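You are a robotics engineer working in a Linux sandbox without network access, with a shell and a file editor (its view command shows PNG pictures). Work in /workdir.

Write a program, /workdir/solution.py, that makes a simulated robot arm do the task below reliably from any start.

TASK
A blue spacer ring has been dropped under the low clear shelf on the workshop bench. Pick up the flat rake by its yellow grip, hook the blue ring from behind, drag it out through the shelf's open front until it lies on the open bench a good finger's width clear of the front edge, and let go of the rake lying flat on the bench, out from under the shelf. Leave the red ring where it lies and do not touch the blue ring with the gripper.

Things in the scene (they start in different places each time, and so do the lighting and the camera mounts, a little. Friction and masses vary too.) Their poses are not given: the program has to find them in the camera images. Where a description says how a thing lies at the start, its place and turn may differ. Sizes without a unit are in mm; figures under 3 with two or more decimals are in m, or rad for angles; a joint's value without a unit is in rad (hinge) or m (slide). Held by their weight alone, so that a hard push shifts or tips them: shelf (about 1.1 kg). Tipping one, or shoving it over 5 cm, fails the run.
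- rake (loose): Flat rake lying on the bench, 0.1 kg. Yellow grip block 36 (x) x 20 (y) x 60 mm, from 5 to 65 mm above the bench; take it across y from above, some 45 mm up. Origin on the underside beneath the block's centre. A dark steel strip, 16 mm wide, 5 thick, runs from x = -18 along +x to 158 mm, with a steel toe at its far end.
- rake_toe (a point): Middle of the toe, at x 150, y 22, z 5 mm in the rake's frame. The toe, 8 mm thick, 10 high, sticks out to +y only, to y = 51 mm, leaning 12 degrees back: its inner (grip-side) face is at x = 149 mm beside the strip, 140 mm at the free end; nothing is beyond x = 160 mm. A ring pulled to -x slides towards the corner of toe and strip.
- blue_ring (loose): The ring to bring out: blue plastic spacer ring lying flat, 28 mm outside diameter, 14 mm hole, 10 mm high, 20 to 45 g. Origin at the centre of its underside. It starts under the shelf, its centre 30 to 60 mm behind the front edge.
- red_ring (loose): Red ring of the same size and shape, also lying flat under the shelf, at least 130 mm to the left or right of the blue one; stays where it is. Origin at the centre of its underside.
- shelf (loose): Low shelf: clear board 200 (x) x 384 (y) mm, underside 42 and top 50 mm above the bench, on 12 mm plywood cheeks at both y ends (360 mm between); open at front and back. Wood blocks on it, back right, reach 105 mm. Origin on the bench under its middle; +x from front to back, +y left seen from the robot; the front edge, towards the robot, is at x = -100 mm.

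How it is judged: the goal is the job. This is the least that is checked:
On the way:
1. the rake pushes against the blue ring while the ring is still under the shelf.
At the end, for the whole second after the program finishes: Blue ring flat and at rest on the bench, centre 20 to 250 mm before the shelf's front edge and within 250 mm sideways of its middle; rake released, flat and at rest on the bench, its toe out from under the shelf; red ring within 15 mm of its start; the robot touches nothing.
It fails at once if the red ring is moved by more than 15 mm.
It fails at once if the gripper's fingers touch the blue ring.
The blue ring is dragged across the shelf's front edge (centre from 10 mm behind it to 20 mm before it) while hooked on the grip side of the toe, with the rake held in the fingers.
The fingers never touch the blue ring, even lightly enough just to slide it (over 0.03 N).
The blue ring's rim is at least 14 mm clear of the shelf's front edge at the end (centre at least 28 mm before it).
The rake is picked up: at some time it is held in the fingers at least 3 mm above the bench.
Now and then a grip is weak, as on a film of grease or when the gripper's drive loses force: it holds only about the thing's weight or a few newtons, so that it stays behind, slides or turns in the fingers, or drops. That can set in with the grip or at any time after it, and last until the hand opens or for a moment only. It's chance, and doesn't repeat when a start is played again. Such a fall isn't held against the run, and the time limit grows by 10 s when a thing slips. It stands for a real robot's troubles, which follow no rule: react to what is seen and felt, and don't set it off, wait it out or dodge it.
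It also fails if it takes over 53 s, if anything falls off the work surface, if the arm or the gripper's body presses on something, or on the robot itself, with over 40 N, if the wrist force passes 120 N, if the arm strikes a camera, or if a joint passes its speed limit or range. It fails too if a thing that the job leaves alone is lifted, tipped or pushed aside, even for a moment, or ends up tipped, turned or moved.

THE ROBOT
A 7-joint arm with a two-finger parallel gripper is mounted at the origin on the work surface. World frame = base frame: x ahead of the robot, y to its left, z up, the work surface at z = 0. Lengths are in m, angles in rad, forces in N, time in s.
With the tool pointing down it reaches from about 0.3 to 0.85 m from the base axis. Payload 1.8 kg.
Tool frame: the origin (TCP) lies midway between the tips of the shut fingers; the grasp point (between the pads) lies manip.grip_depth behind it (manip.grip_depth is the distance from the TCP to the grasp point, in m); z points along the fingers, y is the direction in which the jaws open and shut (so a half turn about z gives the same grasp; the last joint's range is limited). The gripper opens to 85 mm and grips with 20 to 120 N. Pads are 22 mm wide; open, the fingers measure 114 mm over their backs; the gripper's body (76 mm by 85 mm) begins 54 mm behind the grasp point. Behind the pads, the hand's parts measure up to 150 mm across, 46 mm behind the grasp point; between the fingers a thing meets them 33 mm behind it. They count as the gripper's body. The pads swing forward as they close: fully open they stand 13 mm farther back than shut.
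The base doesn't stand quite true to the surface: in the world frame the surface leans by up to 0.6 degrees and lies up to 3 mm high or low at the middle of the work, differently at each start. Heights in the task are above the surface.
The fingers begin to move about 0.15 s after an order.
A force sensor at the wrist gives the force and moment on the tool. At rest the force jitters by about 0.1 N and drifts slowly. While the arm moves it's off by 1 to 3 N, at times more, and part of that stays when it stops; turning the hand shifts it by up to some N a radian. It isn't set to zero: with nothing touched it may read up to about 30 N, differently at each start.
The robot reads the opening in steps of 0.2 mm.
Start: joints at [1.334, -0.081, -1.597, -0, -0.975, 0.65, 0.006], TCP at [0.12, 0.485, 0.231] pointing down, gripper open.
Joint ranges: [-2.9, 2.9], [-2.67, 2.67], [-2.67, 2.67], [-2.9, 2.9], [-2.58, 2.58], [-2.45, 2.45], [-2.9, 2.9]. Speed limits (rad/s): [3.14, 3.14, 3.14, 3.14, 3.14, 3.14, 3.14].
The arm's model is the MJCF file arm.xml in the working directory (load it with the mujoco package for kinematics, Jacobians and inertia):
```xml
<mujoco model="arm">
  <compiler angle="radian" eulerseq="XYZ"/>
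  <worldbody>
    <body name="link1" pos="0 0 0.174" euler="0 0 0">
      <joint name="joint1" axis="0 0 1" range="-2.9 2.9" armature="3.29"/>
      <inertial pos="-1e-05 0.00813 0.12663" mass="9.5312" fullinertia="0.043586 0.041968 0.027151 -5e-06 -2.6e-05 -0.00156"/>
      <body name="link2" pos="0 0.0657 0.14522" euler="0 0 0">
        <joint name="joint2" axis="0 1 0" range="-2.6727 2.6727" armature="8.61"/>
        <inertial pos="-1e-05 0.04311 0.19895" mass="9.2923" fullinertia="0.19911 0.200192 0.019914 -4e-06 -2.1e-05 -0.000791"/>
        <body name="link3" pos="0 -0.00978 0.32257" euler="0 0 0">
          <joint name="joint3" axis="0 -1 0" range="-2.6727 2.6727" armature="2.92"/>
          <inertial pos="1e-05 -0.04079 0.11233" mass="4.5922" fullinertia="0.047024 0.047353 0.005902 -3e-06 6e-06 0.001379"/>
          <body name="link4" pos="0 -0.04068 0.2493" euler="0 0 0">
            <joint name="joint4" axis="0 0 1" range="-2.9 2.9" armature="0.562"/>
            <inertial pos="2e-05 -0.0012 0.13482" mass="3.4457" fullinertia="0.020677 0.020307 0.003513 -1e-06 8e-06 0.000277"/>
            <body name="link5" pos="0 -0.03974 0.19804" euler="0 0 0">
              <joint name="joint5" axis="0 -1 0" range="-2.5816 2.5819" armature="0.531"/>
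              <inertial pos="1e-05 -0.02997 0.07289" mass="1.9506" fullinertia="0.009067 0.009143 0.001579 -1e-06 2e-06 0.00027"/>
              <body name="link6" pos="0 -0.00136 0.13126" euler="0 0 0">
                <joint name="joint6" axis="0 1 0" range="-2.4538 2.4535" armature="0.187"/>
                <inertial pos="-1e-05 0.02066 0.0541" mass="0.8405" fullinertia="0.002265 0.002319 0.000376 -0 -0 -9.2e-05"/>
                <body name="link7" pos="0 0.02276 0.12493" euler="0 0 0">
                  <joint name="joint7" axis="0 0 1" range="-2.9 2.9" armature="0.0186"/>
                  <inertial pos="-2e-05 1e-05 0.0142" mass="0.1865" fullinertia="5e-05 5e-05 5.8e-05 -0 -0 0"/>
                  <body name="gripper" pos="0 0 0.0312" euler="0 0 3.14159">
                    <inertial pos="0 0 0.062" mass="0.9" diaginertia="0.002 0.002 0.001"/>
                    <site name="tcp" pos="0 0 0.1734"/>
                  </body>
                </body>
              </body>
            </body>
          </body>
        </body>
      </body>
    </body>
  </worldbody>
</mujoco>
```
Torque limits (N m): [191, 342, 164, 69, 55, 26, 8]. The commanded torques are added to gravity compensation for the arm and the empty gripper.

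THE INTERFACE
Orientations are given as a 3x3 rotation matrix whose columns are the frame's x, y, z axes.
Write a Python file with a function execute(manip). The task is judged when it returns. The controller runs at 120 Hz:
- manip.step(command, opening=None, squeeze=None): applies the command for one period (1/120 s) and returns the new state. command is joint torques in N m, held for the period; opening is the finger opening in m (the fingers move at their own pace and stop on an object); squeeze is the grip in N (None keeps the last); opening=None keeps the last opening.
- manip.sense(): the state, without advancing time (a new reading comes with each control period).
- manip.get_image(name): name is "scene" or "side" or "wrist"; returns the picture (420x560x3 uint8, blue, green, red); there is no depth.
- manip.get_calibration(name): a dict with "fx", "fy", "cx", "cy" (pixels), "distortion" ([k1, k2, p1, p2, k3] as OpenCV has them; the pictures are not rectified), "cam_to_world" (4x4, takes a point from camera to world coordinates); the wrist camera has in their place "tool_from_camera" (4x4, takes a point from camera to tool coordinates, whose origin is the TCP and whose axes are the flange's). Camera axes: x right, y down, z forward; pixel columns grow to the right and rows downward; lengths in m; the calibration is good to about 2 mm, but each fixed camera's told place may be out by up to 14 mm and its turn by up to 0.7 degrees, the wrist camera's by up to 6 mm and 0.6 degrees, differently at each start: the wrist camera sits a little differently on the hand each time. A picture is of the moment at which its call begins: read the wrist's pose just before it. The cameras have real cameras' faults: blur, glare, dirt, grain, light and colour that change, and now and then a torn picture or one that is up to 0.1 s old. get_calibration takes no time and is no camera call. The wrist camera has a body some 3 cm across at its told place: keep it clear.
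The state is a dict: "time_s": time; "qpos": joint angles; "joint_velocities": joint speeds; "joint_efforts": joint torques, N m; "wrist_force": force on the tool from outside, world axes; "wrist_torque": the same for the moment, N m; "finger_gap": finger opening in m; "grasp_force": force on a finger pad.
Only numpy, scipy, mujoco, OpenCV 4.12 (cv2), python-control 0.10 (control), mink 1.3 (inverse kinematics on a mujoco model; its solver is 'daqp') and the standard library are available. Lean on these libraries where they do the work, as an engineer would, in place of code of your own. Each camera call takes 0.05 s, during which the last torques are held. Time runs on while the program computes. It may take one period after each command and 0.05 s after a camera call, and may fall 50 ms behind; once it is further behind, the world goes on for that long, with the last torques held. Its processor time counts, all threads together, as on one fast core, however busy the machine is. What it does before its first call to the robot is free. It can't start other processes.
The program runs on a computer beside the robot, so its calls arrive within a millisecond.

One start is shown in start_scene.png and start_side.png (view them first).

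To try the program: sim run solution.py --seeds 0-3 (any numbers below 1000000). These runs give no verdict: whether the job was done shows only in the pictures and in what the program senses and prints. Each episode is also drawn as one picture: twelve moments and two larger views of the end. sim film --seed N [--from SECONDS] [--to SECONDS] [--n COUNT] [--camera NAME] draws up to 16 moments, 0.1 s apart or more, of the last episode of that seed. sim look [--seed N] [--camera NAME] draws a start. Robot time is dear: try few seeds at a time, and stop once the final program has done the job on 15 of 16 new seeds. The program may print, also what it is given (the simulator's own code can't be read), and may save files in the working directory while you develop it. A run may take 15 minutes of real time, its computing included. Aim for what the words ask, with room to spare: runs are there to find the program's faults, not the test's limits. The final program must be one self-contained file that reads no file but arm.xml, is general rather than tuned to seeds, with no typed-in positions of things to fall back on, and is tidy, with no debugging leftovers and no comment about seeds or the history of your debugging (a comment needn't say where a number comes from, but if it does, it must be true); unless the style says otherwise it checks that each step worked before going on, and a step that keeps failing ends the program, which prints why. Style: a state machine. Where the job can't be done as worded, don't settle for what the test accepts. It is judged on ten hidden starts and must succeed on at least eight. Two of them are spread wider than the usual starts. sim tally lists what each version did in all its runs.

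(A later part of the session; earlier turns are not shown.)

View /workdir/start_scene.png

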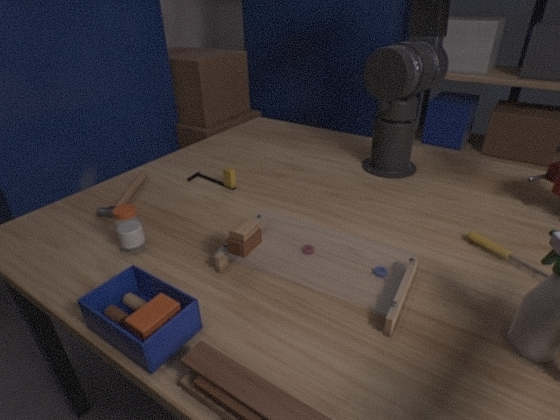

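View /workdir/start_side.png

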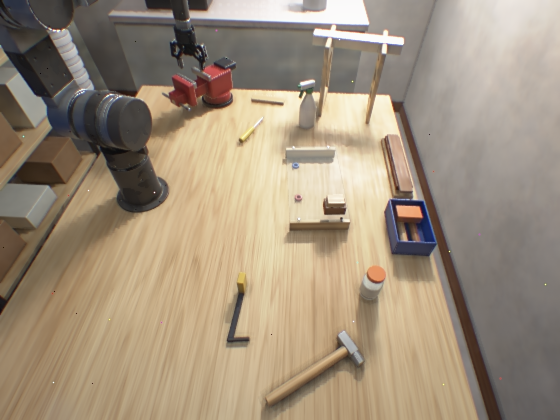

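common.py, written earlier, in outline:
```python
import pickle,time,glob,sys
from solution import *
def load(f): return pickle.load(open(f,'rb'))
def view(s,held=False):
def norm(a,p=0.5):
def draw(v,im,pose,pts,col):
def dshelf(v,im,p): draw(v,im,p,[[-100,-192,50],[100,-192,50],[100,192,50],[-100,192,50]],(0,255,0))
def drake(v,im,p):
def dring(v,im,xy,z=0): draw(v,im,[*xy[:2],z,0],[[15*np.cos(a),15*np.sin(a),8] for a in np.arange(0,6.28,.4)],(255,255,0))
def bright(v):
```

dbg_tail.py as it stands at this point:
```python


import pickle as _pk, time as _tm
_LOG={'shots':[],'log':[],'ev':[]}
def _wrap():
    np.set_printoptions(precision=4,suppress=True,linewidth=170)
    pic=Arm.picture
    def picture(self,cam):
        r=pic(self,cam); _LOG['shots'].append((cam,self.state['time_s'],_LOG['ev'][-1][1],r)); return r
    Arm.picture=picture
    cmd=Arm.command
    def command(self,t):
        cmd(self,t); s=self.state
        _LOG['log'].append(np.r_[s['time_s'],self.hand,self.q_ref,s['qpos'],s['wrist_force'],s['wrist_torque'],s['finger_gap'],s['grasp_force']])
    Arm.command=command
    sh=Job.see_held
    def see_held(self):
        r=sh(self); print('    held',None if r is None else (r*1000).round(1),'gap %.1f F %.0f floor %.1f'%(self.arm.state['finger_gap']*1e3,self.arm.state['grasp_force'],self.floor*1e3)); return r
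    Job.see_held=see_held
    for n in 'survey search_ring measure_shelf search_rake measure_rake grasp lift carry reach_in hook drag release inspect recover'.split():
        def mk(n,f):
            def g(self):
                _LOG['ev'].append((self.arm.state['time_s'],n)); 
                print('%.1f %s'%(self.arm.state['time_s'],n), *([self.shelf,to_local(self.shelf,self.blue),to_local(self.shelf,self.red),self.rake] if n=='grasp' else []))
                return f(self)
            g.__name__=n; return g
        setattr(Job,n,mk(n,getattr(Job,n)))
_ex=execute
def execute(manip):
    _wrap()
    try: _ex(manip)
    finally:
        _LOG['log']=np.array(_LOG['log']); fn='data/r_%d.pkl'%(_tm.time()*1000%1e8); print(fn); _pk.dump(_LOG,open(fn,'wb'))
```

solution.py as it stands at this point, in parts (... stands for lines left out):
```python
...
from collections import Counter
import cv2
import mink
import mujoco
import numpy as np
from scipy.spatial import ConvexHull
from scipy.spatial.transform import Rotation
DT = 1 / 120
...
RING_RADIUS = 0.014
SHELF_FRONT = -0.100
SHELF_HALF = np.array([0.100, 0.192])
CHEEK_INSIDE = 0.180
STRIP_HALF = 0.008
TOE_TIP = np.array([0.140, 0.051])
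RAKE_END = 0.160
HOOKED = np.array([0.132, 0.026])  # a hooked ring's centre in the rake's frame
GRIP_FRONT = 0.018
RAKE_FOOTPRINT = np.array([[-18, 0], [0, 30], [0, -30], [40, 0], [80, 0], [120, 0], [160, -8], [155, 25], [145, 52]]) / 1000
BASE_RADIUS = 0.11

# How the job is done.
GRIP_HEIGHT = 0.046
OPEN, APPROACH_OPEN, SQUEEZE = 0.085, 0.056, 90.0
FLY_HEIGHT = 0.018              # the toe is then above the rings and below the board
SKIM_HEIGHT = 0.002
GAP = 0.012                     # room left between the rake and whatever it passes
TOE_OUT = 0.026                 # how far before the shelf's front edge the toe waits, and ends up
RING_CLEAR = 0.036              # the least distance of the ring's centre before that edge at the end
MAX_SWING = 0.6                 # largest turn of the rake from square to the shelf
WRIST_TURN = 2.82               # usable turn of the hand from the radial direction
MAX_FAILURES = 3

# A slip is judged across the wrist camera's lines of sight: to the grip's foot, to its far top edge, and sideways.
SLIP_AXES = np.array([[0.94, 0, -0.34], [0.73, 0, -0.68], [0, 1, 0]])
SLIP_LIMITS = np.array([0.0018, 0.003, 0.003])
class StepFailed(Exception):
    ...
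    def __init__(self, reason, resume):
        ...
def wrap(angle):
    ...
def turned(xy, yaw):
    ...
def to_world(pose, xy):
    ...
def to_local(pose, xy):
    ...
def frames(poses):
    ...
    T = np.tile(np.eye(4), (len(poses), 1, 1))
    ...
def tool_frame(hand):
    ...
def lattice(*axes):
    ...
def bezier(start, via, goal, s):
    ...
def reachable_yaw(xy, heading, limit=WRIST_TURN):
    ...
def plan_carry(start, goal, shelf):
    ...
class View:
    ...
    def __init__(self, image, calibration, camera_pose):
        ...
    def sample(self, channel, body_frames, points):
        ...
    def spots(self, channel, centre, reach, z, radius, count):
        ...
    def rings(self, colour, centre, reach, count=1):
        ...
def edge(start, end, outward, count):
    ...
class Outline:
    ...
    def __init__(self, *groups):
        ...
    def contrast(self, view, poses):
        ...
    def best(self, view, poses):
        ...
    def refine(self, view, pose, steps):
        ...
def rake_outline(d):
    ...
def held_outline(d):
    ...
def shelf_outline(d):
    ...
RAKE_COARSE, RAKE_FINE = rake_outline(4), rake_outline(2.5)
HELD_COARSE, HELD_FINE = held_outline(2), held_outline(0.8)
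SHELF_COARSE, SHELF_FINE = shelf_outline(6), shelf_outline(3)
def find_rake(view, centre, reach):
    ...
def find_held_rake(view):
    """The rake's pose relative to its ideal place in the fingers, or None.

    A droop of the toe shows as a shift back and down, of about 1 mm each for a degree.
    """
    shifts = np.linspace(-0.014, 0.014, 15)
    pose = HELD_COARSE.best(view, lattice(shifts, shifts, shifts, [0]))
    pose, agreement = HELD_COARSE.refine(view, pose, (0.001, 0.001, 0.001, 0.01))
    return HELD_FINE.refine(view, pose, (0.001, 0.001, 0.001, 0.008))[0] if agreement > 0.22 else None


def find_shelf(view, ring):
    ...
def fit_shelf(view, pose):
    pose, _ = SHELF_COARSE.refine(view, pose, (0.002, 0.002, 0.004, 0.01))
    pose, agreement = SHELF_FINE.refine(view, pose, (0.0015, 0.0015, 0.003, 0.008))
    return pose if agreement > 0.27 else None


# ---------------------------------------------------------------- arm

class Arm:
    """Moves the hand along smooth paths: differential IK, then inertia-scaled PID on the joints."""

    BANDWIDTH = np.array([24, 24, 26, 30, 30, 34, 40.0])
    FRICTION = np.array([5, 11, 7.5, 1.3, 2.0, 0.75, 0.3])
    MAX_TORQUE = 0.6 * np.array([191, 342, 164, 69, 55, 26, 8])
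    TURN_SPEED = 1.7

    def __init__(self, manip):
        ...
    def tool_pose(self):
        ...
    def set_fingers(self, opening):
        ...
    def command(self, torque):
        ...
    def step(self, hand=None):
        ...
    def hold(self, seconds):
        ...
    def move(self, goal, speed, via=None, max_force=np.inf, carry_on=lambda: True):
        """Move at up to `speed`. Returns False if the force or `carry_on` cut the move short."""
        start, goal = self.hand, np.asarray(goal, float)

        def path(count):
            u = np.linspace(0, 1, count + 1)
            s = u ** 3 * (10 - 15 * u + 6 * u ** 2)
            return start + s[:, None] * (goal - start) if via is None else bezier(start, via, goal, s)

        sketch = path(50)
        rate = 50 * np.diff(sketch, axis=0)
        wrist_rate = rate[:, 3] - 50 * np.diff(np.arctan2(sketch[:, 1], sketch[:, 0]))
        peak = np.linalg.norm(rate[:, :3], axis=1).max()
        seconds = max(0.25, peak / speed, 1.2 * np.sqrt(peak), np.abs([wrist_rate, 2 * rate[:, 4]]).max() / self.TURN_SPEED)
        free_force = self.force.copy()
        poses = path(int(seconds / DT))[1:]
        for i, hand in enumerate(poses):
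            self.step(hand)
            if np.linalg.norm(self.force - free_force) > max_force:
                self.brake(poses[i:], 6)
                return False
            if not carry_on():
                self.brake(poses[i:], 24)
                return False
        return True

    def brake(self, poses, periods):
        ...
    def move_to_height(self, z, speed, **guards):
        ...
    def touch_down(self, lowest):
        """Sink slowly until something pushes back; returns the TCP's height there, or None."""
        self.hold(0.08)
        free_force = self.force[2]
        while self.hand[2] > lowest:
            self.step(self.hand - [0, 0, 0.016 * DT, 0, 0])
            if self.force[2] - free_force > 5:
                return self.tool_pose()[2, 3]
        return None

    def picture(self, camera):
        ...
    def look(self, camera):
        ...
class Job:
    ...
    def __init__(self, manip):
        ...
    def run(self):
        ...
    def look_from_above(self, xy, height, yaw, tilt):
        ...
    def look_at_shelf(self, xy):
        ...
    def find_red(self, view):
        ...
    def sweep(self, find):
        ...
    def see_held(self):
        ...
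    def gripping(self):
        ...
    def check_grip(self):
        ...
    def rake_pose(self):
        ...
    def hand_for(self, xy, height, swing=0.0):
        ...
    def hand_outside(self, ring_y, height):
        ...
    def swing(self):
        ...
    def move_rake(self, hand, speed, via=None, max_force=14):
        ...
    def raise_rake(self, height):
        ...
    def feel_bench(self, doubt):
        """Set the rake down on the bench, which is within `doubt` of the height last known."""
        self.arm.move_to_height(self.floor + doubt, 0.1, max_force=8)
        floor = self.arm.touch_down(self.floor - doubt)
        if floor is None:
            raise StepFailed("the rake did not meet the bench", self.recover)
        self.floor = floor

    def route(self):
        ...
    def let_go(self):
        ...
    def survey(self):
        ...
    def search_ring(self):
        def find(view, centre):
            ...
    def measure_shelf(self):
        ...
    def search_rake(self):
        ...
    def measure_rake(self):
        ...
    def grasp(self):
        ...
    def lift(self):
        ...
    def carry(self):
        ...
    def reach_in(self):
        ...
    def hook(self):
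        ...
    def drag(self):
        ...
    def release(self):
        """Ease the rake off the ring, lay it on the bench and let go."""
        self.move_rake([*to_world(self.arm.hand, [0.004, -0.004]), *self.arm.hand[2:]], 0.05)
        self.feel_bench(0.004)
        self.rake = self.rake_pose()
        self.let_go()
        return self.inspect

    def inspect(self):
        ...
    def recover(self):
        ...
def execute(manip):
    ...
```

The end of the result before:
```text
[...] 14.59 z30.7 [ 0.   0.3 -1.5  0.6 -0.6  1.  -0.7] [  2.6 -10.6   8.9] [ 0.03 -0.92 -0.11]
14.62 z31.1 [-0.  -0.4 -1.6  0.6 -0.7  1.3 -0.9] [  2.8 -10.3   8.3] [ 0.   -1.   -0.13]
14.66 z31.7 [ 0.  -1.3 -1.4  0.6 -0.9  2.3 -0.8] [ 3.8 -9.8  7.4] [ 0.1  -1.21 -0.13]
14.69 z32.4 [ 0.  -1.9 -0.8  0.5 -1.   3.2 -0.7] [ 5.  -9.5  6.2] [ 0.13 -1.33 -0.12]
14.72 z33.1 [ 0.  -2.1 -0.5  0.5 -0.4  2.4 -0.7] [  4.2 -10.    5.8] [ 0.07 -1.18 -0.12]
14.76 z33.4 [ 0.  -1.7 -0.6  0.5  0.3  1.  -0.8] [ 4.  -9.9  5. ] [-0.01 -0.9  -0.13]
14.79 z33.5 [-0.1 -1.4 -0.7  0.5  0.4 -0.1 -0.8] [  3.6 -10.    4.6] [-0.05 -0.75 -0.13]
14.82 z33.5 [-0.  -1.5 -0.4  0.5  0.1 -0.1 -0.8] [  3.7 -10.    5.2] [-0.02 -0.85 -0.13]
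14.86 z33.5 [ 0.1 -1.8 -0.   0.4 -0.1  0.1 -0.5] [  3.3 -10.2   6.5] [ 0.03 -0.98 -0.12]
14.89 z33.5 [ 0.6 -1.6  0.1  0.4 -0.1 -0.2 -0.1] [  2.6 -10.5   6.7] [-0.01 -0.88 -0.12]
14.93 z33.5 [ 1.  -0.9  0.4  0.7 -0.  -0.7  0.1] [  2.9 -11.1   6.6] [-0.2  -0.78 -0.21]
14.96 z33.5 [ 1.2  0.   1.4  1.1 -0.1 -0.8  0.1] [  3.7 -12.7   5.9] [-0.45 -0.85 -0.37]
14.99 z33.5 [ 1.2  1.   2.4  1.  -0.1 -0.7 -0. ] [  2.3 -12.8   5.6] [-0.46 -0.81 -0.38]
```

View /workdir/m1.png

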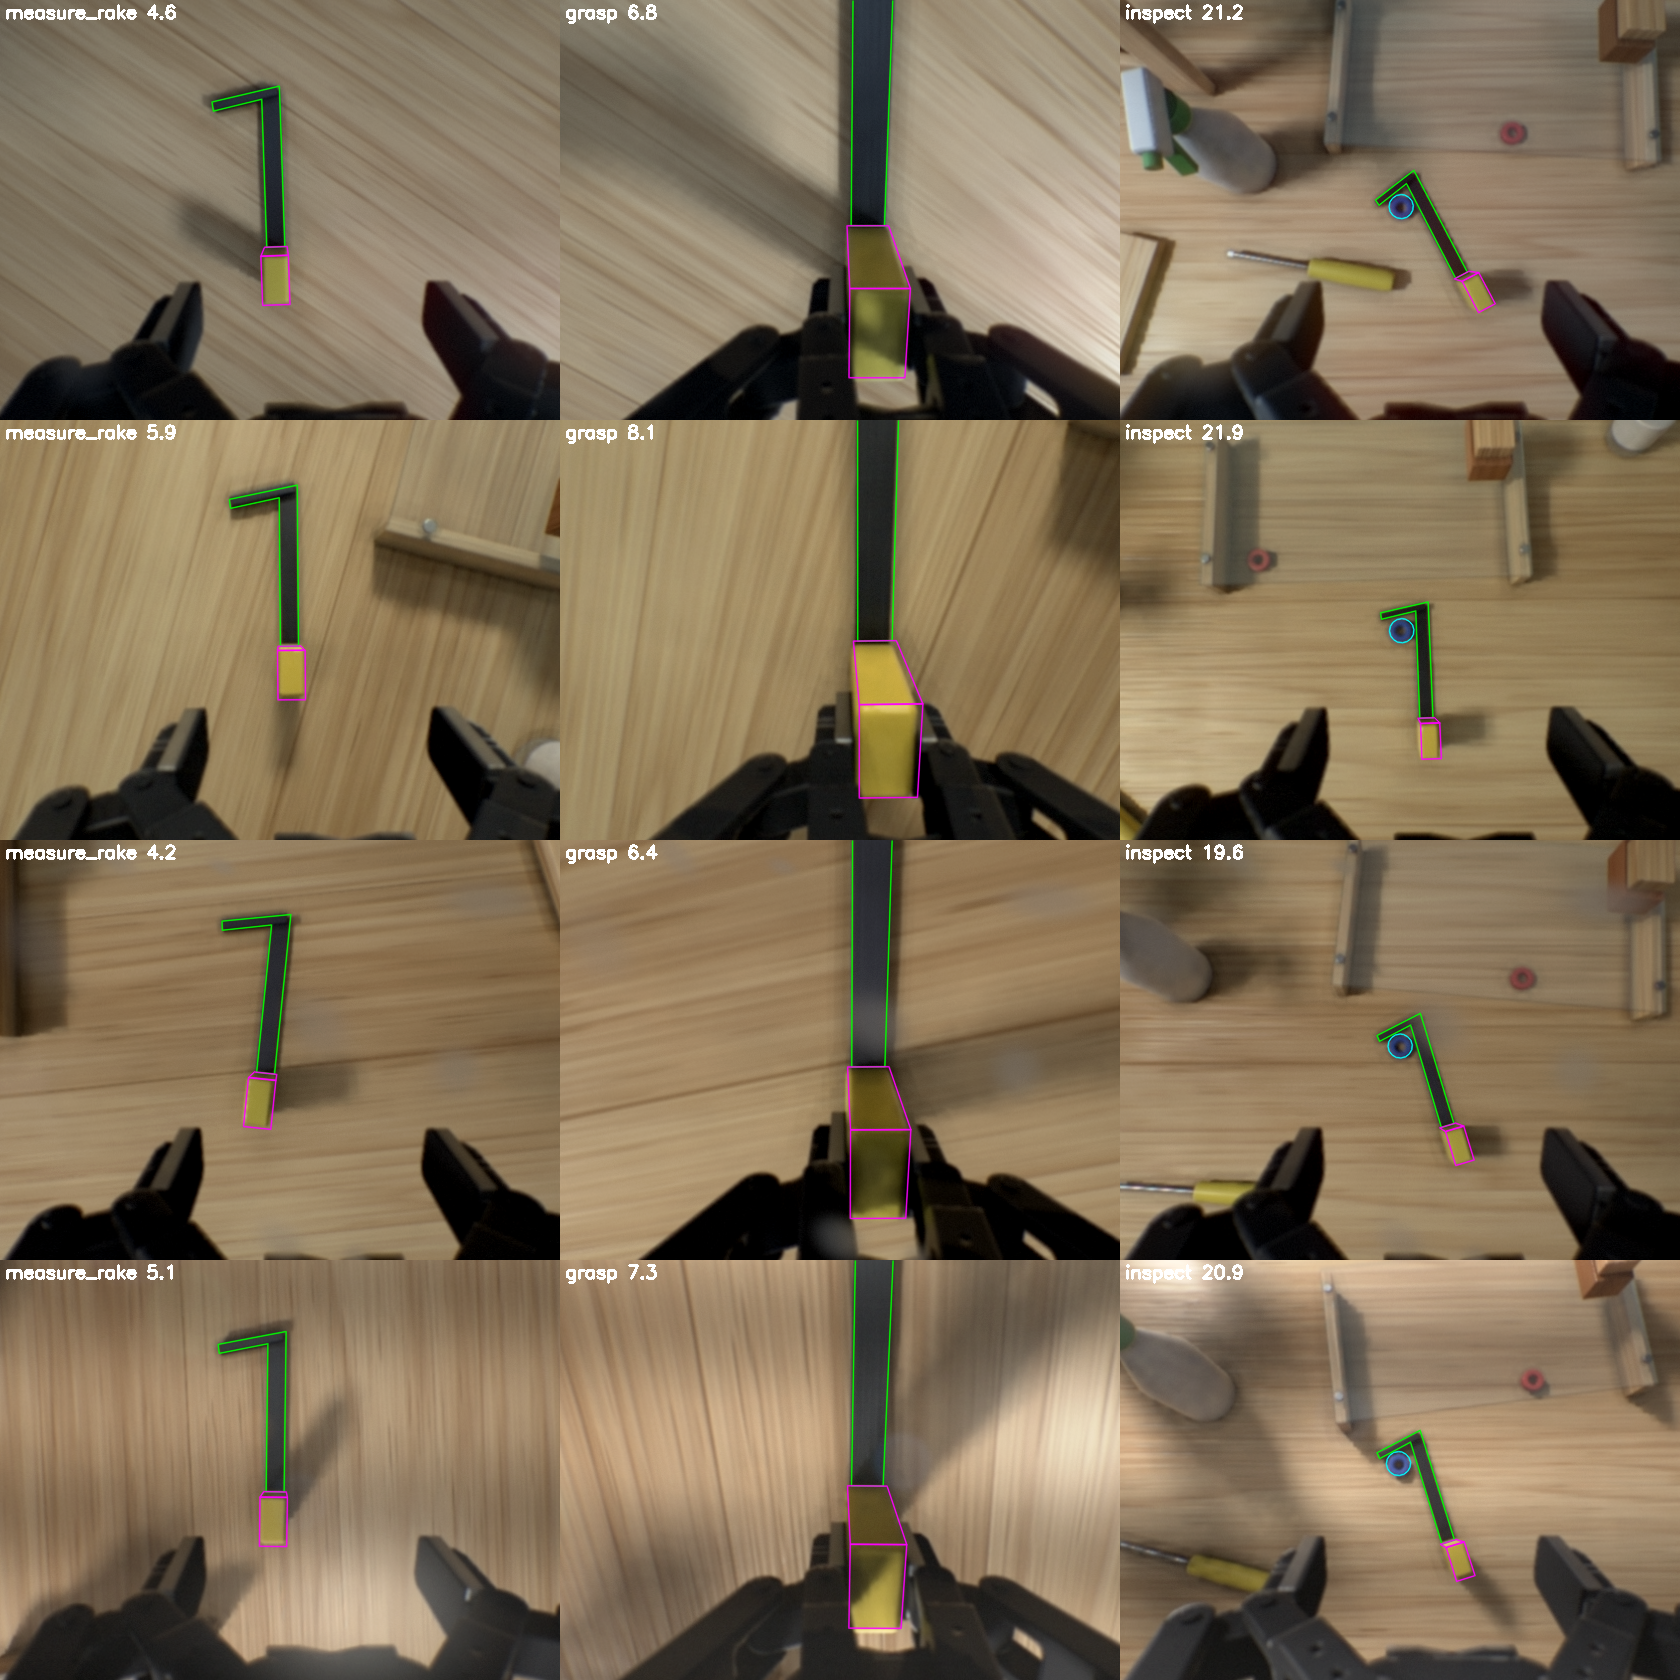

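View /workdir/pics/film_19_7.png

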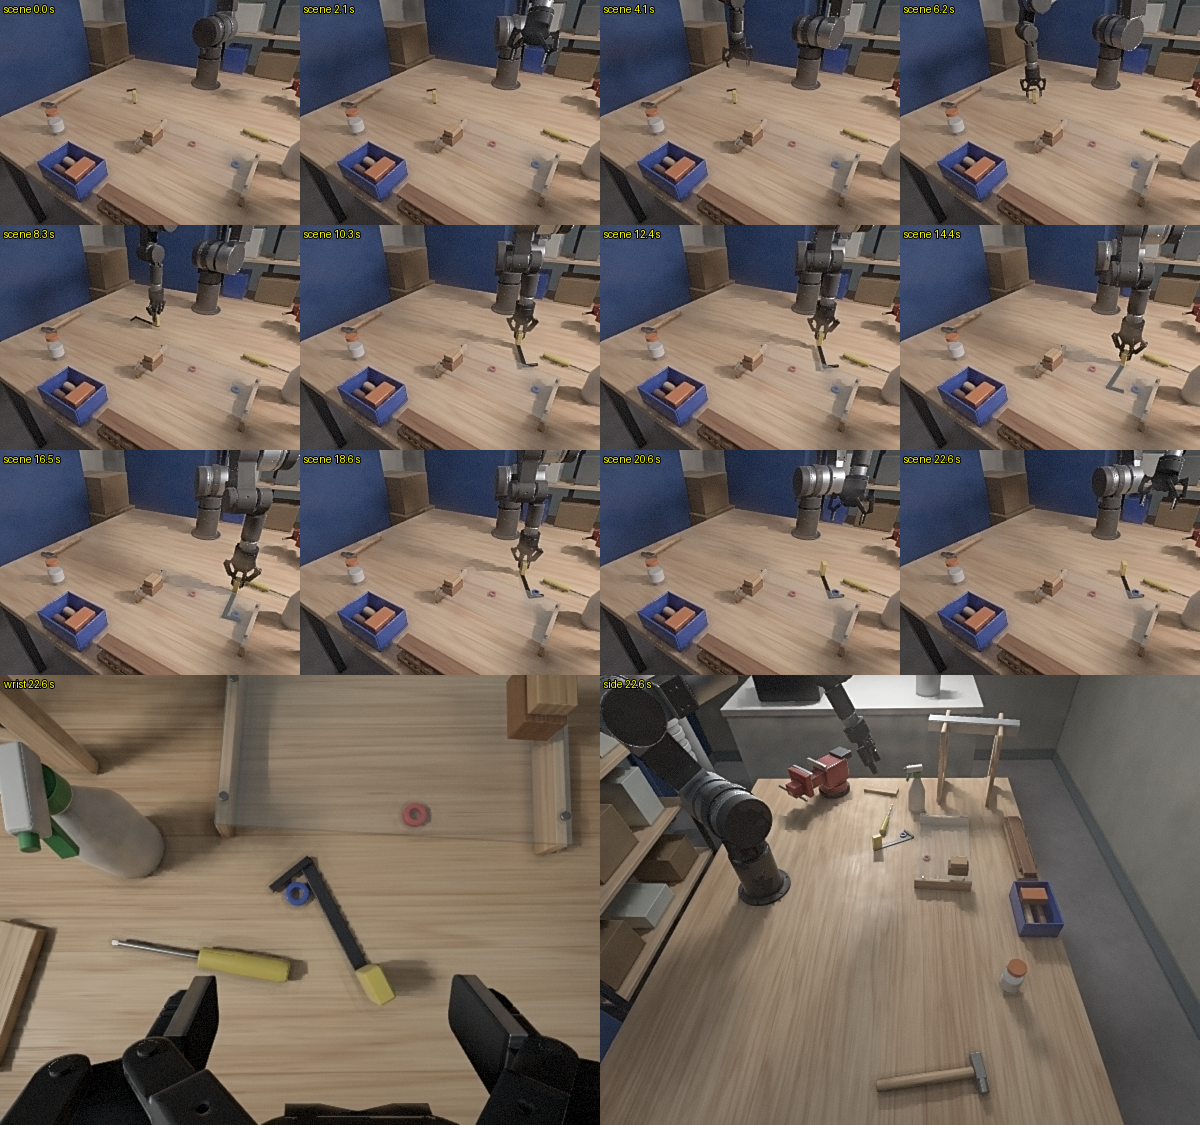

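```bash
cd /workdir; python - <<'EOF'
s=open('solution.py').read()
def rep(a,b):
    global s
    assert a in s,a
    s=s.replace(a,b)
rep("SKIM_HEIGHT = 0.002","SKIM_HEIGHT = 0.0035")
rep("TOE_OUT = 0.026","TOE_OUT = 0.031")
rep('''        seconds = max(0.25, peak / speed, 1.2 * np.sqrt(peak), np.abs([wrist_rate, 2 * rate[:, 4]]).max() / self.TURN_SPEED)
''','''        peak_turn = np.abs([wrist_rate, 2 * rate[:, 4]]).max()
        seconds = max(self.SHORTEST_MOVE, peak / speed, 1.2 * np.sqrt(peak), peak_turn / self.TURN_SPEED)
''')
rep('''    TURN_SPEED = 1.7
''','''    TURN_SPEED = 1.7
    SHORTEST_MOVE = 0.45        # quicker moves set the arm vibrating
''')
rep('''        self.hold(0.08)
        free_force = self.force[2]
''','''        readings = []
        for _ in range(24):
            self.step()
            readings.append(self.force[2])
        free_force = np.mean(readings)
''')
rep("lattice(shifts, shifts, shifts, [0]))","lattice(shifts, shifts, shifts - 0.006, [0]))")
rep("self.feel_bench(0.004)","self.feel_bench(SKIM_HEIGHT)")
rep('''        self.arm.move_to_height(self.floor + doubt, 0.1, max_force=8)
''','''        if self.arm.hand[2] > self.floor + doubt + 0.001:
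            self.arm.move_to_height(self.floor + doubt, 0.1, max_force=8)
''')
open('solution.py','w').write(s)
d=open('dbg_tail.py').read()
d=d.replace("r=sh(self); print('    held',None if r is None else (r*1000).round(1),","r=sh(self); print('    held',None if r is None else (r*1000).round(1) if self.held is None else (SLIP_AXES@(r-self.held)*1000).round(1),")
open('dbg_tail.py','w').write(d)
EOF
cat solution.py dbg_tail.py > dbg.py; sim run dbg.py --seeds 200-207 > out1.txt; python - <<'EOF'
import re
t=open('/workdir/out1.txt').read()
print(re.sub(r'\n        held',' |',t).replace(' gap 19.1','').replace(' F 88',''))
EOF
```

```text
seed 200: ran (24.54 s, 0.59 s of it while the program computed)
  peaks (forces smoothed over 0.04 s; joint_speed as a share of its limit): {'wrist_N': 6.83, 'joint_speed': 0.69}
  printed:
    0.0 survey
    0.1 measure_shelf
    2.7 measure_rake
    5.5 grasp [ 0.6531  0.1894  0.0013 -0.069 ] [-0.0528 -0.0491] [-0.059   0.1009] [ 0.5563 -0.3915  0.      1.3811] | [-1.7  1.7 -5.4] floor 27.3
    7.7 lift | [-0.  -0.1  0.5] floor 27.3
    8.3 carry | [-0.5  0.4 -0.4] F 87 floor 27.3 | [-0.5  0.2 -0.4] floor 24.8
    13.6 reach_in | [-1.   0.5 -0.4] F 87 floor 24.8
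    16.3 hook | [-0.9  0.6 -0.3] F 87 floor 25.8
    17.9 drag | [-0.5  0.2 -0.4] floor 25.8
    20.1 release
    21.9 inspect
    Done: the blue ring's centre is 61 mm and the toe 20 mm before the shelf's front edge; the red ring is 1 mm from its start.
    data/r_14489555.pkl
seed 201: ran (24.45 s, 0.66 s of it while the program computed)
  peaks (forces smoothed over 0.04 s; joint_speed as a share of its limit): {'wrist_N': 6.01, 'joint_speed': 0.63}
  printed:
    0.0 survey
    0.1 measure_shelf
    3.0 measure_rake
    5.7 grasp [ 0.6602  0.0694 -0.0027  0.0143] [-0.0499 -0.0487] [-0.0541  0.1362] [ 0.4905 -0.4648  0.      1.3452] | [ -0.1   1.  -12.2] gap 18.9 F 89 floor 27.3
    7.9 lift | [ 0.   0.  -0.2] gap 18.9 F 89 floor 27.3
    8.5 carry | [-0.5 -0.5 -0. ] gap 18.9 floor 27.3 | [-0.4 -0.6 -0. ] gap 18.9 F 89 floor 28.9
    13.6 reach_in | [-0.4 -0.4 -0.1] gap 18.9 F 89 floor 28.9
    16.3 hook | [-0.5 -0.4 -0. ] gap 18.9 F 89 floor 29.4
    17.9 drag | [-0.5 -0.7  0. ] gap 18.9 F 89 floor 29.4
    20.1 release
    21.8 inspect
    Done: the blue ring's centre is 56 mm and the toe 23 mm before the shelf's front edge; the red ring is 3 mm from its start.
    data/r_14489142.pkl
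seed 202: ran (23.56 s, 0.59 s of it while the program computed)
  peaks (forces smoothed over 0.04 s; joint_speed as a share of its limit): {'wrist_N': 7.71, 'joint_speed': 0.65}
  printed:
    0.0 survey
    0.1 measure_shelf
    3.1 measure_rake
    5.1 grasp [ 0.6919 -0.0148 -0.0054  0.0457] [-0.0614 -0.0524] [-0.0471  0.1084] [ 0.5906 -0.4004  0.      0.9885] | [ -4.2   2.8 -13.5] gap 18.9 floor 27.3
    7.3 lift | [0.  0.1 0.2] gap 18.9 floor 27.3
    8.0 carry | [-0.5 -0.2  0.7] gap 18.9 floor 27.3 | [-0.5 -0.5  0.8] gap 18.9 floor 28.2
    13.1 reach_in | [-0.5 -0.4  0.7] gap 18.9 floor 28.2
    15.6 hook | [-0.1 -0.5  0.4] gap 18.9 floor 28.0
    17.2 drag | [-0.5 -0.5  0.3] gap 18.9 floor 28.0
    19.3 release
    20.9 inspect
    Done: the blue ring's centre is 52 mm and the toe 20 mm before the shelf's front edge; the red ring is 2 mm from its start.
    data/r_14489411.pkl
seed 203: ran (24.67 s, 0.63 s of it while the program computed)
  peaks (forces smoothed over 0.04 s; joint_speed as a share of its limit): {'wrist_N': 5.73, 'joint_speed': 0.62}
  printed:
    0.0 survey
    0.1 measure_shelf
    3.0 measure_rake
    5.1 grasp [ 0.6652  0.0254 -0.0035 -0.0628] [-0.0621 -0.0354] [-0.056   0.1272] [ 0.5614 -0.3178  0.     -2.2265] | [ -7.   -0.8 -11. ] floor 27.3
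    7.3 lift | [ 0.5 -0.1 -0.3] floor 27.3
    8.0 carry | [ 0.5 -0.4  0.5] floor 27.3 | [ 0.5 -0.4  0.6] floor 25.9
    14.2 reach_in | [ 0.5 -0.4  0.4] floor 25.9
    16.7 hook | [ 0.6 -0.4  0.1] floor 26.2
    18.3 drag | [ 0.5 -0.4 -0.1] floor 26.2
    20.3 release
    22.1 inspect
    Done: the blue ring's centre is 52 mm and the toe 17 mm before the shelf's front edge; the red ring is 1 mm from its start.
    data/r_14489624.pkl
seed 204: ran (30.43 s, 0.7 s of it while the program computed)
  peaks (forces smoothed over 0.04 s; joint_speed as a share of its limit): {'wrist_N': 6.53, 'joint_speed': 0.55}
  printed:
    0.0 survey
    0.1 measure_shelf
    2.8 measure_rake
    5.5 grasp [ 0.6802  0.059  -0.0003 -0.0608] [-0.0618  0.1395] [-0.0703 -0.062 ] [ 0.5548 -0.2624  0.     -2.6884] | [-4.1  2.5 -9.3] gap 19.5 F 55 floor 27.3
    7.7 lift
    7.9 s, lift: the grip has given way
    7.9 recover
    9.1 measure_rake
    10.0 grasp [ 0.6802  0.059  -0.0003 -0.0608] [-0.0618  0.1395] [-0.0703 -0.062 ] [ 0.5562 -0.265   0.     -2.6828] | [-3.6  1.7 -9.1] floor 27.3
    12.2 lift | [ 0.2  0.  -0.5] floor 27.3
    12.9 carry | [-0.4 -0.1 -0.2] floor 27.3 | [-0.5 -0.2 -0.1] floor 28.8
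    19.8 reach_in | [-0.3 -0.1 -0.3] floor 28.8
    22.4 hook | [-0.6 -0.1 -0.1] floor 29.0
    24.0 drag | [-0.5 -0.2 -0.2] floor 29.0
    26.1 release
    27.8 inspect
    Done: the blue ring's centre is 63 mm and the toe 18 mm before the shelf's front edge; the red ring is 1 mm from its start.
    data/r_14518019.pkl
seed 205: ran (21.71 s, 0.63 s of it while the program computed)
  peaks (forces smoothed over 0.04 s; joint_speed as a share of its limit): {'wrist_N': 5.96, 'joint_speed': 0.51}
  printed:
    0.0 survey
    0.1 measure_shelf
    2.7 measure_rake
    3.9 grasp [ 0.6446 -0.0007  0.0046 -0.0756] [-0.0666  0.116 ] [-0.0571 -0.0655] [ 0.4937 -0.2754  0.     -0.3466] | [-3.2  2.9 -5.1] floor 27.3
    6.1 lift | [ 0.  -0.1  0.6] floor 27.3
    6.8 carry | [-0.   0.1  0.7] floor 27.3 | [-0.1  0.2  0.7] floor 27.6
    11.2 reach_in | [-0.5 -0.   0.6] floor 27.6
    13.7 hook | [-0.  -0.2 -0. ] floor 27.9
    15.3 drag | [-0.   0.  -0.4] floor 27.9
    17.4 release
    19.1 inspect
    Done: the blue ring's centre is 61 mm and the toe 20 mm before the shelf's front edge; the red ring is 0 mm from its start.
    data/r_14509737.pkl
seed 206: ran (22.3 s, 0.57 s of it while the program computed)
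  peaks (forces smoothed over 0.04 s; joint_speed as a share of its limit): {'wrist_N': 7.54, 'joint_speed': 0.7}
  printed:
    0.0 survey
    0.1 measure_shelf
    3.2 measure_rake
    4.5 grasp [ 0.6559 -0.0069 -0.0025 -0.0335] [-0.0447 -0.0666] [-0.0442  0.1239] [ 0.423  -0.3881  0.     -0.3733] | [ -3.5   1.2 -11.6] gap 18.9 F 89 floor 27.3
    6.8 lift | [-0.  -0.2 -0. ] gap 18.9 F 89 floor 27.3
    7.4 carry | [-0.1 -0.2  0.4] gap 18.9 floor 27.3 | [-0.1 -0.3  0.2] gap 18.9 floor 27.0
    11.3 reach_in | [ 0.2 -0.4  0.2] gap 18.9 floor 27.0
    14.0 hook | [ 0.3 -0.4  0.1] gap 18.9 floor 27.8
    15.7 drag | [ 0.  -0.4  0.1] gap 18.9 floor 27.8
    17.9 release
    19.7 inspect
    Done: the blue ring's centre is 54 mm and the toe 21 mm before the shelf's front edge; the red ring is 3 mm from its start.
    data/r_14510664.pkl
seed 207: ran (24.55 s, 0.8 s of it while the program computed)
  peaks (forces smoothed over 0.04 s; joint_speed as a share of its limit): {'wrist_N': 7.48, 'joint_speed': 0.63}
  printed:
    0.0 survey
    0.1 measure_shelf
    2.7 search_rake
    4.7 measure_rake
    6.7 grasp [0.6576 0.047  0.0035 0.0147] [-0.0608  0.1259] [-0.0448 -0.0519] [ 0.3679 -0.3414  0.      0.8722] | [-4.4  4.  -4. ] floor 27.3
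    8.9 lift | [-0.4 -0.4  0.2] floor 27.3
    9.6 carry | [ 0.2 -0.1 -0.5] floor 27.3 | [ 0.4  0.3 -0.3] floor 27.1
    13.8 reach_in | [ 0.4  0.3 -0.1] floor 27.1
    16.5 hook | [-2.3 -1.1 -1.3] floor 26.3 | [ 0.3 -0.1  0. ] floor 26.3
    18.1 drag | [ 0.4 -3.2 -0.8] floor 26.3 | [ 0.1 -0.2 -0.6] floor 26.3
    20.3 release
    21.9 inspect
    Done: the blue ring's centre is 58 mm and the toe 17 mm before the shelf's front edge; the red ring is 1 mm from its start.
    data/r_14512881.pkl
seed 200 drawn, picture: /workdir/pics/film_27_200.png
seed 201 drawn, picture: /workdir/pics/film_27_201.png
seed 202 drawn, picture: /workdir/pics/film_27_202.png
seed 203 drawn, picture: /workdir/pics/film_27_203.png
seed 204 drawn, picture: /workdir/pics/film_27_204.png
seed 205 drawn, picture: /workdir/pics/film_27_205.png
seed 206 drawn, picture: /workdir/pics/film_27_206.png
seed 207 drawn, picture: /workdir/pics/film_27_207.png
8 run
```

```bash
cd /workdir; cat > inj_tail.py <<'EOF'

_ex2=execute
def execute(manip):
    plan=dict(PLAN); st={'on':False}
    step=manip.step
    class M:
        def __getattr__(s,n): return getattr(manip,n)
        def fake(s,r):
            if st['on'] and st['mode']=='hidden': r=dict(r,grasp_force=88.0)
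            return r
        def sense(s): return s.fake(manip.sense())
        def step(s,tau,opening=None,squeeze=None):
            if _LOG['ev']:
                t0,n=_LOG['ev'][-1]; t=manip.sense()['time_s']
                if n in plan and t>t0+plan[n][0] and opening==0.0:
                    st.update(on=True,mode=plan[n][1],t=t); print('   INJECT',n,plan.pop(n),round(t,1))
                if st['on'] and (opening!=0.0 or (st['mode']=='moment' and t>st['t']+0.35)): st['on']=False
            return s.fake(step(tau,opening=0.0208 if st['on'] else opening,squeeze=squeeze))
    _ex2(M())
EOF
(cat solution.py dbg_tail.py inj_tail.py; echo "PLAN={'carry':(1.2,'hidden'),'drag':(0.6,'hidden')}") > inj1.py
(cat solution.py dbg_tail.py inj_tail.py; echo "PLAN={'carry':(1.2,'moment'),'reach_in':(0.4,'hidden'),'drag':(0.7,'felt')}") > inj2.py
cat > fmt.py <<'EOF'
import re,sys
print(re.sub(r'\n        held',' |',sys.stdin.read()).replace(' gap 19.1','').replace(' F 88',''))
EOF
sim run inj1.py --seeds 210-211 | python fmt.py; sim run inj2.py --seeds 212-213 | python fmt.py
python - <<'EOF'
from common import *
I=[]
for s in load('data/r_14512881.pkl')['shots']:
    if s[2] in('hook','drag','lift'):
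        v=view(s,True); p=find_held_rake(v); im=bright(v); drake(v,im,p); I.append(im)
    if s[0]=='side': I.append(bright(view(s)))
mont(I,'m1.png',3)
EOF
```

View /workdir/m1.png

```text
seed 210: ran (41.57 s, 1.05 s of it while the program computed)
  peaks (forces smoothed over 0.04 s; joint_speed as a share of its limit): {'wrist_N': 6.3, 'joint_speed': 0.61}
  printed:
    0.0 survey
    0.1 measure_shelf
    2.8 measure_rake
    4.1 grasp [ 0.6206  0.0671 -0.0026  0.038 ] [-0.0715 -0.0464] [-0.057   0.1327] [ 0.4799 -0.3117  0.     -1.6261] | [-8.5 -2.5 -9.5] floor 27.3
    6.3 lift | [1.  0.  0.5] floor 27.3
    7.0 carry
       INJECT carry (1.2, 'hidden') 8.2 | [ 9.6 13.7 -2.5] gap 20.9 floor 27.3 | [ 9.6 13.7 -2.5] gap 20.9 floor 27.3
    9.8 s, carry: the grip has weakened or the rake has slipped in it
    9.8 recover
    11.8 measure_rake
    12.7 grasp [ 0.6206  0.0671 -0.0026  0.038 ] [-0.0715 -0.0464] [-0.057   0.1327] [ 0.3428 -0.068   0.      0.0164] | [-3.8 -1.8 -6.6] floor 27.3
    14.9 lift | [-0.1 -0.1  0.1] F 87 floor 27.3
    15.6 reach_in | [-0.1 -0.1  0.1] F 87 floor 27.3
    18.1 hook | [-0.  -0.2  0.1] F 87 floor 27.2
    19.7 drag
       INJECT drag (0.6, 'hidden') 20.3 | None gap 20.9 floor 27.2 | None gap 20.9 floor 27.2
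    21.6 s, drag: the grip has weakened or the rake has slipped in it
    21.6 recover
    22.9 inspect
    24.1 s, inspect: the ring or the toe is not yet clear of the shelf
    24.1 measure_rake
    25.0 grasp [ 0.6188  0.0672 -0.002   0.0365] [-0.102  -0.0467] [-0.0554  0.1324] [ 0.3886 -0.0156  0.      0.0904] | [-4.1 -2.5 -7.1] gap 19.3 F 65 floor 27.3
    27.2 lift
    27.5 s, lift: the grip has given way
    27.5 recover
    28.7 measure_rake
    29.6 grasp [ 0.6188  0.0672 -0.002   0.0365] [-0.102  -0.0467] [-0.0554  0.1324] [ 0.389  -0.0189  0.      0.114 ] | [-4.8 -2.4 -7.6] floor 27.3
    31.8 lift | [ 0.   0.  -0.1] floor 27.3
    32.5 reach_in | [ 0.1 -0.2 -0.1] floor 27.3
    34.2 hook | [ 0.1 -0.2  0. ] floor 27.6
    35.8 drag | [ 0.1 -0.2  0. ] floor 27.6
    37.2 release
    38.9 inspect
    Done: the blue ring's centre is 56 mm and the toe 21 mm before the shelf's front edge; the red ring is 1 mm from its start.
    data/r_14589017.pkl
seed 211: ran (49.41 s, 1.46 s of it while the program computed)
  peaks (forces smoothed over 0.04 s; joint_speed as a share of its limit): {'wrist_N': 9.15, 'joint_speed': 0.65}
  printed:
    0.0 survey
    0.1 measure_shelf
    2.6 search_rake
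    4.8 measure_rake
    7.3 grasp [0.6893 0.134  0.001  0.0272] [-0.0535  0.1055] [-0.0608 -0.0294] [ 0.5733 -0.3097  0.      1.6034] | [ 0.1  1.2 -7.2] gap 18.9 F 89 floor 27.3
    9.6 lift | [-0.  -0.3  0.3] gap 18.9 floor 27.3
    10.2 carry
       INJECT carry (1.2, 'hidden') 11.4 | None gap 20.9 floor 27.3 | None gap 20.9 floor 27.3
    13.5 s, carry: the grip has weakened or the rake has slipped in it
    13.5 recover
    15.5 measure_rake
    16.4 s, measure_rake: the wrist camera does not see the rake
    16.4 search_rake
    17.5 measure_rake
    19.5 grasp [0.6893 0.134  0.001  0.0272] [-0.0535  0.1055] [-0.0608 -0.0294] [ 0.4375 -0.1024  0.      1.4135] | [ 0.1  0.7 -5.8] floor 27.3
    21.8 lift | [ 0.1 -0.3  0.3] floor 27.3
    22.4 carry | [-0.5  0.  -0.2] floor 27.3 | [-0.5  0.  -0.1] floor 28.2
    26.9 reach_in | [-0.9  0.5  0.3] floor 28.2
    29.6 hook | [-0.5  0.4  0.3] floor 28.3
    31.2 drag
       INJECT drag (0.6, 'hidden') 31.8 | None gap 20.9 floor 28.3 | None gap 20.9 floor 28.3
    33.5 s, drag: the grip has weakened or the rake has slipped in it
    33.5 recover
    34.9 inspect
    36.1 s, inspect: the ring or the toe is not yet clear of the shelf
    36.1 measure_rake
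    37.0 grasp [ 0.688   0.1332 -0.0007  0.0217] [-0.0762  0.0975] [-0.0593 -0.029 ] [0.4858 0.1818 0.     0.2053] | [-4.7  0.5 -7.7] F 89 floor 27.3
    39.2 lift | [0.  0.1 0. ] floor 27.3
    39.9 reach_in | [-0.  -0.   0.4] floor 27.3
    41.6 hook | [ 0.  -0.1  0.3] floor 27.6
    43.2 drag | [ 0.  -0.2 -0.2] floor 27.6
    45.1 release
    46.8 inspect
    Done: the blue ring's centre is 64 mm and the toe 20 mm before the shelf's front edge; the red ring is 1 mm from its start.
    data/r_14593975.pkl
seed 210 drawn, picture: /workdir/pics/film_29_210.png
seed 211 drawn, picture: /workdir/pics/film_29_211.png
2 run

seed 212: ran (42.75 s, 1.12 s of it while the program computed)
  peaks (forces smoothed over 0.04 s; joint_speed as a share of its limit): {'wrist_N': 14.35, 'joint_speed': 0.52}
  printed:
    0.0 survey
    0.1 measure_shelf
    2.7 measure_rake
    4.1 grasp [0.6295 0.0115 0.0026 0.0688] [-0.051   0.1103] [-0.0644 -0.0625] [ 0.4227 -0.3545  0.     -0.1721] | [-3.1  2.9 -3.6] floor 27.3
    6.3 lift | [-0.  -0.2  0.6] floor 27.3
    7.0 carry
       INJECT carry (1.2, 'moment') 8.2
    8.5 s, carry: the grip has given way
    8.5 recover
    9.5 measure_rake
    10.4 grasp [0.6295 0.0115 0.0026 0.0688] [-0.051   0.1103] [-0.0644 -0.0625] [ 0.3134 -0.061   0.      0.0622] | [-1.1  2.6 -3.9] floor 27.3
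    12.6 lift | [-0.  -0.1  0.1] F 87 floor 27.3
    13.3 reach_in
       INJECT reach_in (0.4, 'hidden') 13.7 | [-6.6  2.3 -1.2] gap 20.9 floor 27.3 | [-6.6  2.2 -1.2] gap 20.9 floor 27.3
    15.6 s, reach_in: the grip has weakened or the rake has slipped in it
    15.6 recover
    17.6 inspect
    18.9 s, inspect: the ring or the toe is not yet clear of the shelf
    18.9 measure_rake
    19.8 grasp [0.6305 0.0121 0.0026 0.0698] [-0.0518  0.1104] [-0.0655 -0.063 ] [0.4516 0.0336 0.     0.041 ] | [-1.7  2.6 -2.6] floor 27.3
    22.0 lift | [-0.   0.1 -0. ] F 87 floor 27.3
    22.7 reach_in | [-0.   0.1 -0. ] F 87 floor 27.3
    24.3 hook | [-0.   0.1 -0. ] F 87 floor 27.8
    25.9 drag
       INJECT drag (0.7, 'felt') 26.6
    27.0 s, drag: the grip has given way
    27.0 recover
    28.3 inspect
    29.5 s, inspect: the ring or the toe is not yet clear of the shelf
    29.5 measure_rake
    30.4 grasp [0.6291 0.0131 0.0026 0.0742] [-0.0865  0.1025] [-0.0644 -0.0638] [0.407  0.0708 0.     0.1274] | [-2.1  2.  -3.6] F 87 floor 27.3
    32.6 lift | [-0.  -0.1 -0. ] F 87 floor 27.3
    33.3 reach_in | [ 0.1 -0.2  0.2] F 87 floor 27.3
    35.1 hook | [-0.  -0.2  0.1] F 87 floor 27.9
    36.7 drag | [ 0.1 -0.  -0. ] F 87 floor 27.9
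    38.4 release
    40.1 inspect
    Done: the blue ring's centre is 68 mm and the toe 25 mm before the shelf's front edge; the red ring is 1 mm from its start.
    data/r_14641644.pkl
seed 213: ran (51.23 s, 1.3 s of it while the program computed)
  peaks (forces smoothed over 0.04 s; joint_speed as a share of its limit): {'wrist_N': 14.03, 'joint_speed': 0.63}
  printed:
    0.0 survey
    0.1 measure_shelf
    2.5 measure_rake
    4.2 grasp [ 0.6877  0.1455  0.0044 -0.0325] [-0.0683  0.1103] [-0.0568 -0.0366] [ 0.4471 -0.3526  0.     -0.0204] | [-4.8 -0.7 -6.4] F 89 floor 27.3
    6.5 lift | [0.  0.1 0.1] floor 27.3
    7.1 carry
       INJECT carry (1.2, 'moment') 8.3
    8.7 s, carry: the grip has given way
    8.7 recover
    9.7 measure_rake
    10.6 grasp [ 0.6877  0.1455  0.0044 -0.0325] [-0.0683  0.1103] [-0.0568 -0.0366] [ 0.3539 -0.0613  0.      0.3163] | [-3.5 -0.8 -6. ] floor 27.3
    12.8 lift | [0.4 0.  0. ] floor 27.3
    13.4 carry | [-0.  -0.1 -0. ] floor 27.3 | [-0.   0.1 -0.2] floor 27.7
    16.9 reach_in
       INJECT reach_in (0.4, 'hidden') 17.3 | [ -6.4 -10.1   9. ] gap 20.9 floor 27.7 | [-5.3 -9.9  7.6] gap 20.9 floor 27.7
    18.4 s, reach_in: the grip has weakened or the rake has slipped in it
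    18.4 recover
    20.5 inspect
    21.7 s, inspect: the ring or the toe is not yet clear of the shelf
    21.7 measure_rake
    22.7 grasp [ 0.6874  0.1454  0.0031 -0.033 ] [-0.068   0.1095] [-0.0565 -0.0365] [0.4654 0.1758 0.     0.1391] | [-3.  -0.8 -5.9] floor 27.3
    24.9 lift
    25.4 s, lift: the grip has given way
    25.4 recover
    27.5 measure_rake
    28.4 grasp [ 0.6874  0.1454  0.0031 -0.033 ] [-0.068   0.1095] [-0.0565 -0.0365] [0.4637 0.1753 0.     0.1328] | [-2.5 -0.8 -5.9] F 89 floor 27.3
    30.6 lift | [ 0.   0.  -0.1] floor 27.3
    31.2 reach_in | [ 0.  0. -0.] floor 27.3
    33.0 hook | [-0.  -0.  -0.1] floor 28.1
    34.6 drag
       INJECT drag (0.7, 'felt') 35.3
    35.6 s, drag: the grip has given way
    35.6 recover
    37.0 inspect
    38.2 s, inspect: the ring or the toe is not yet clear of the shelf
    38.2 measure_rake
    39.1 grasp [ 0.687   0.1444  0.0024 -0.0333] [-0.0977  0.1025] [-0.0561 -0.0355] [0.4638 0.2024 0.     0.1797] | [-3.1 -0.7 -6.3] F 89 floor 27.3
    41.3 lift | [ 0.  -0.1 -0.1] floor 27.3
    42.0 reach_in | [-0.  -0.2 -0. ] floor 27.3
    43.6 hook | [-0.   0.1 -0.1] floor 27.9
    45.2 drag | [ 0.5 -0.   0. ] floor 27.9
    46.9 release
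    48.6 inspect
    Done: the blue ring's centre is 64 mm and the toe 24 mm before the shelf's front edge; the red ring is 2 mm from its start.
    data/r_14650381.pkl
seed 212 drawn, picture: /workdir/pics/film_31_212.png
seed 213 drawn, picture: /workdir/pics/film_31_213.png
2 run
```

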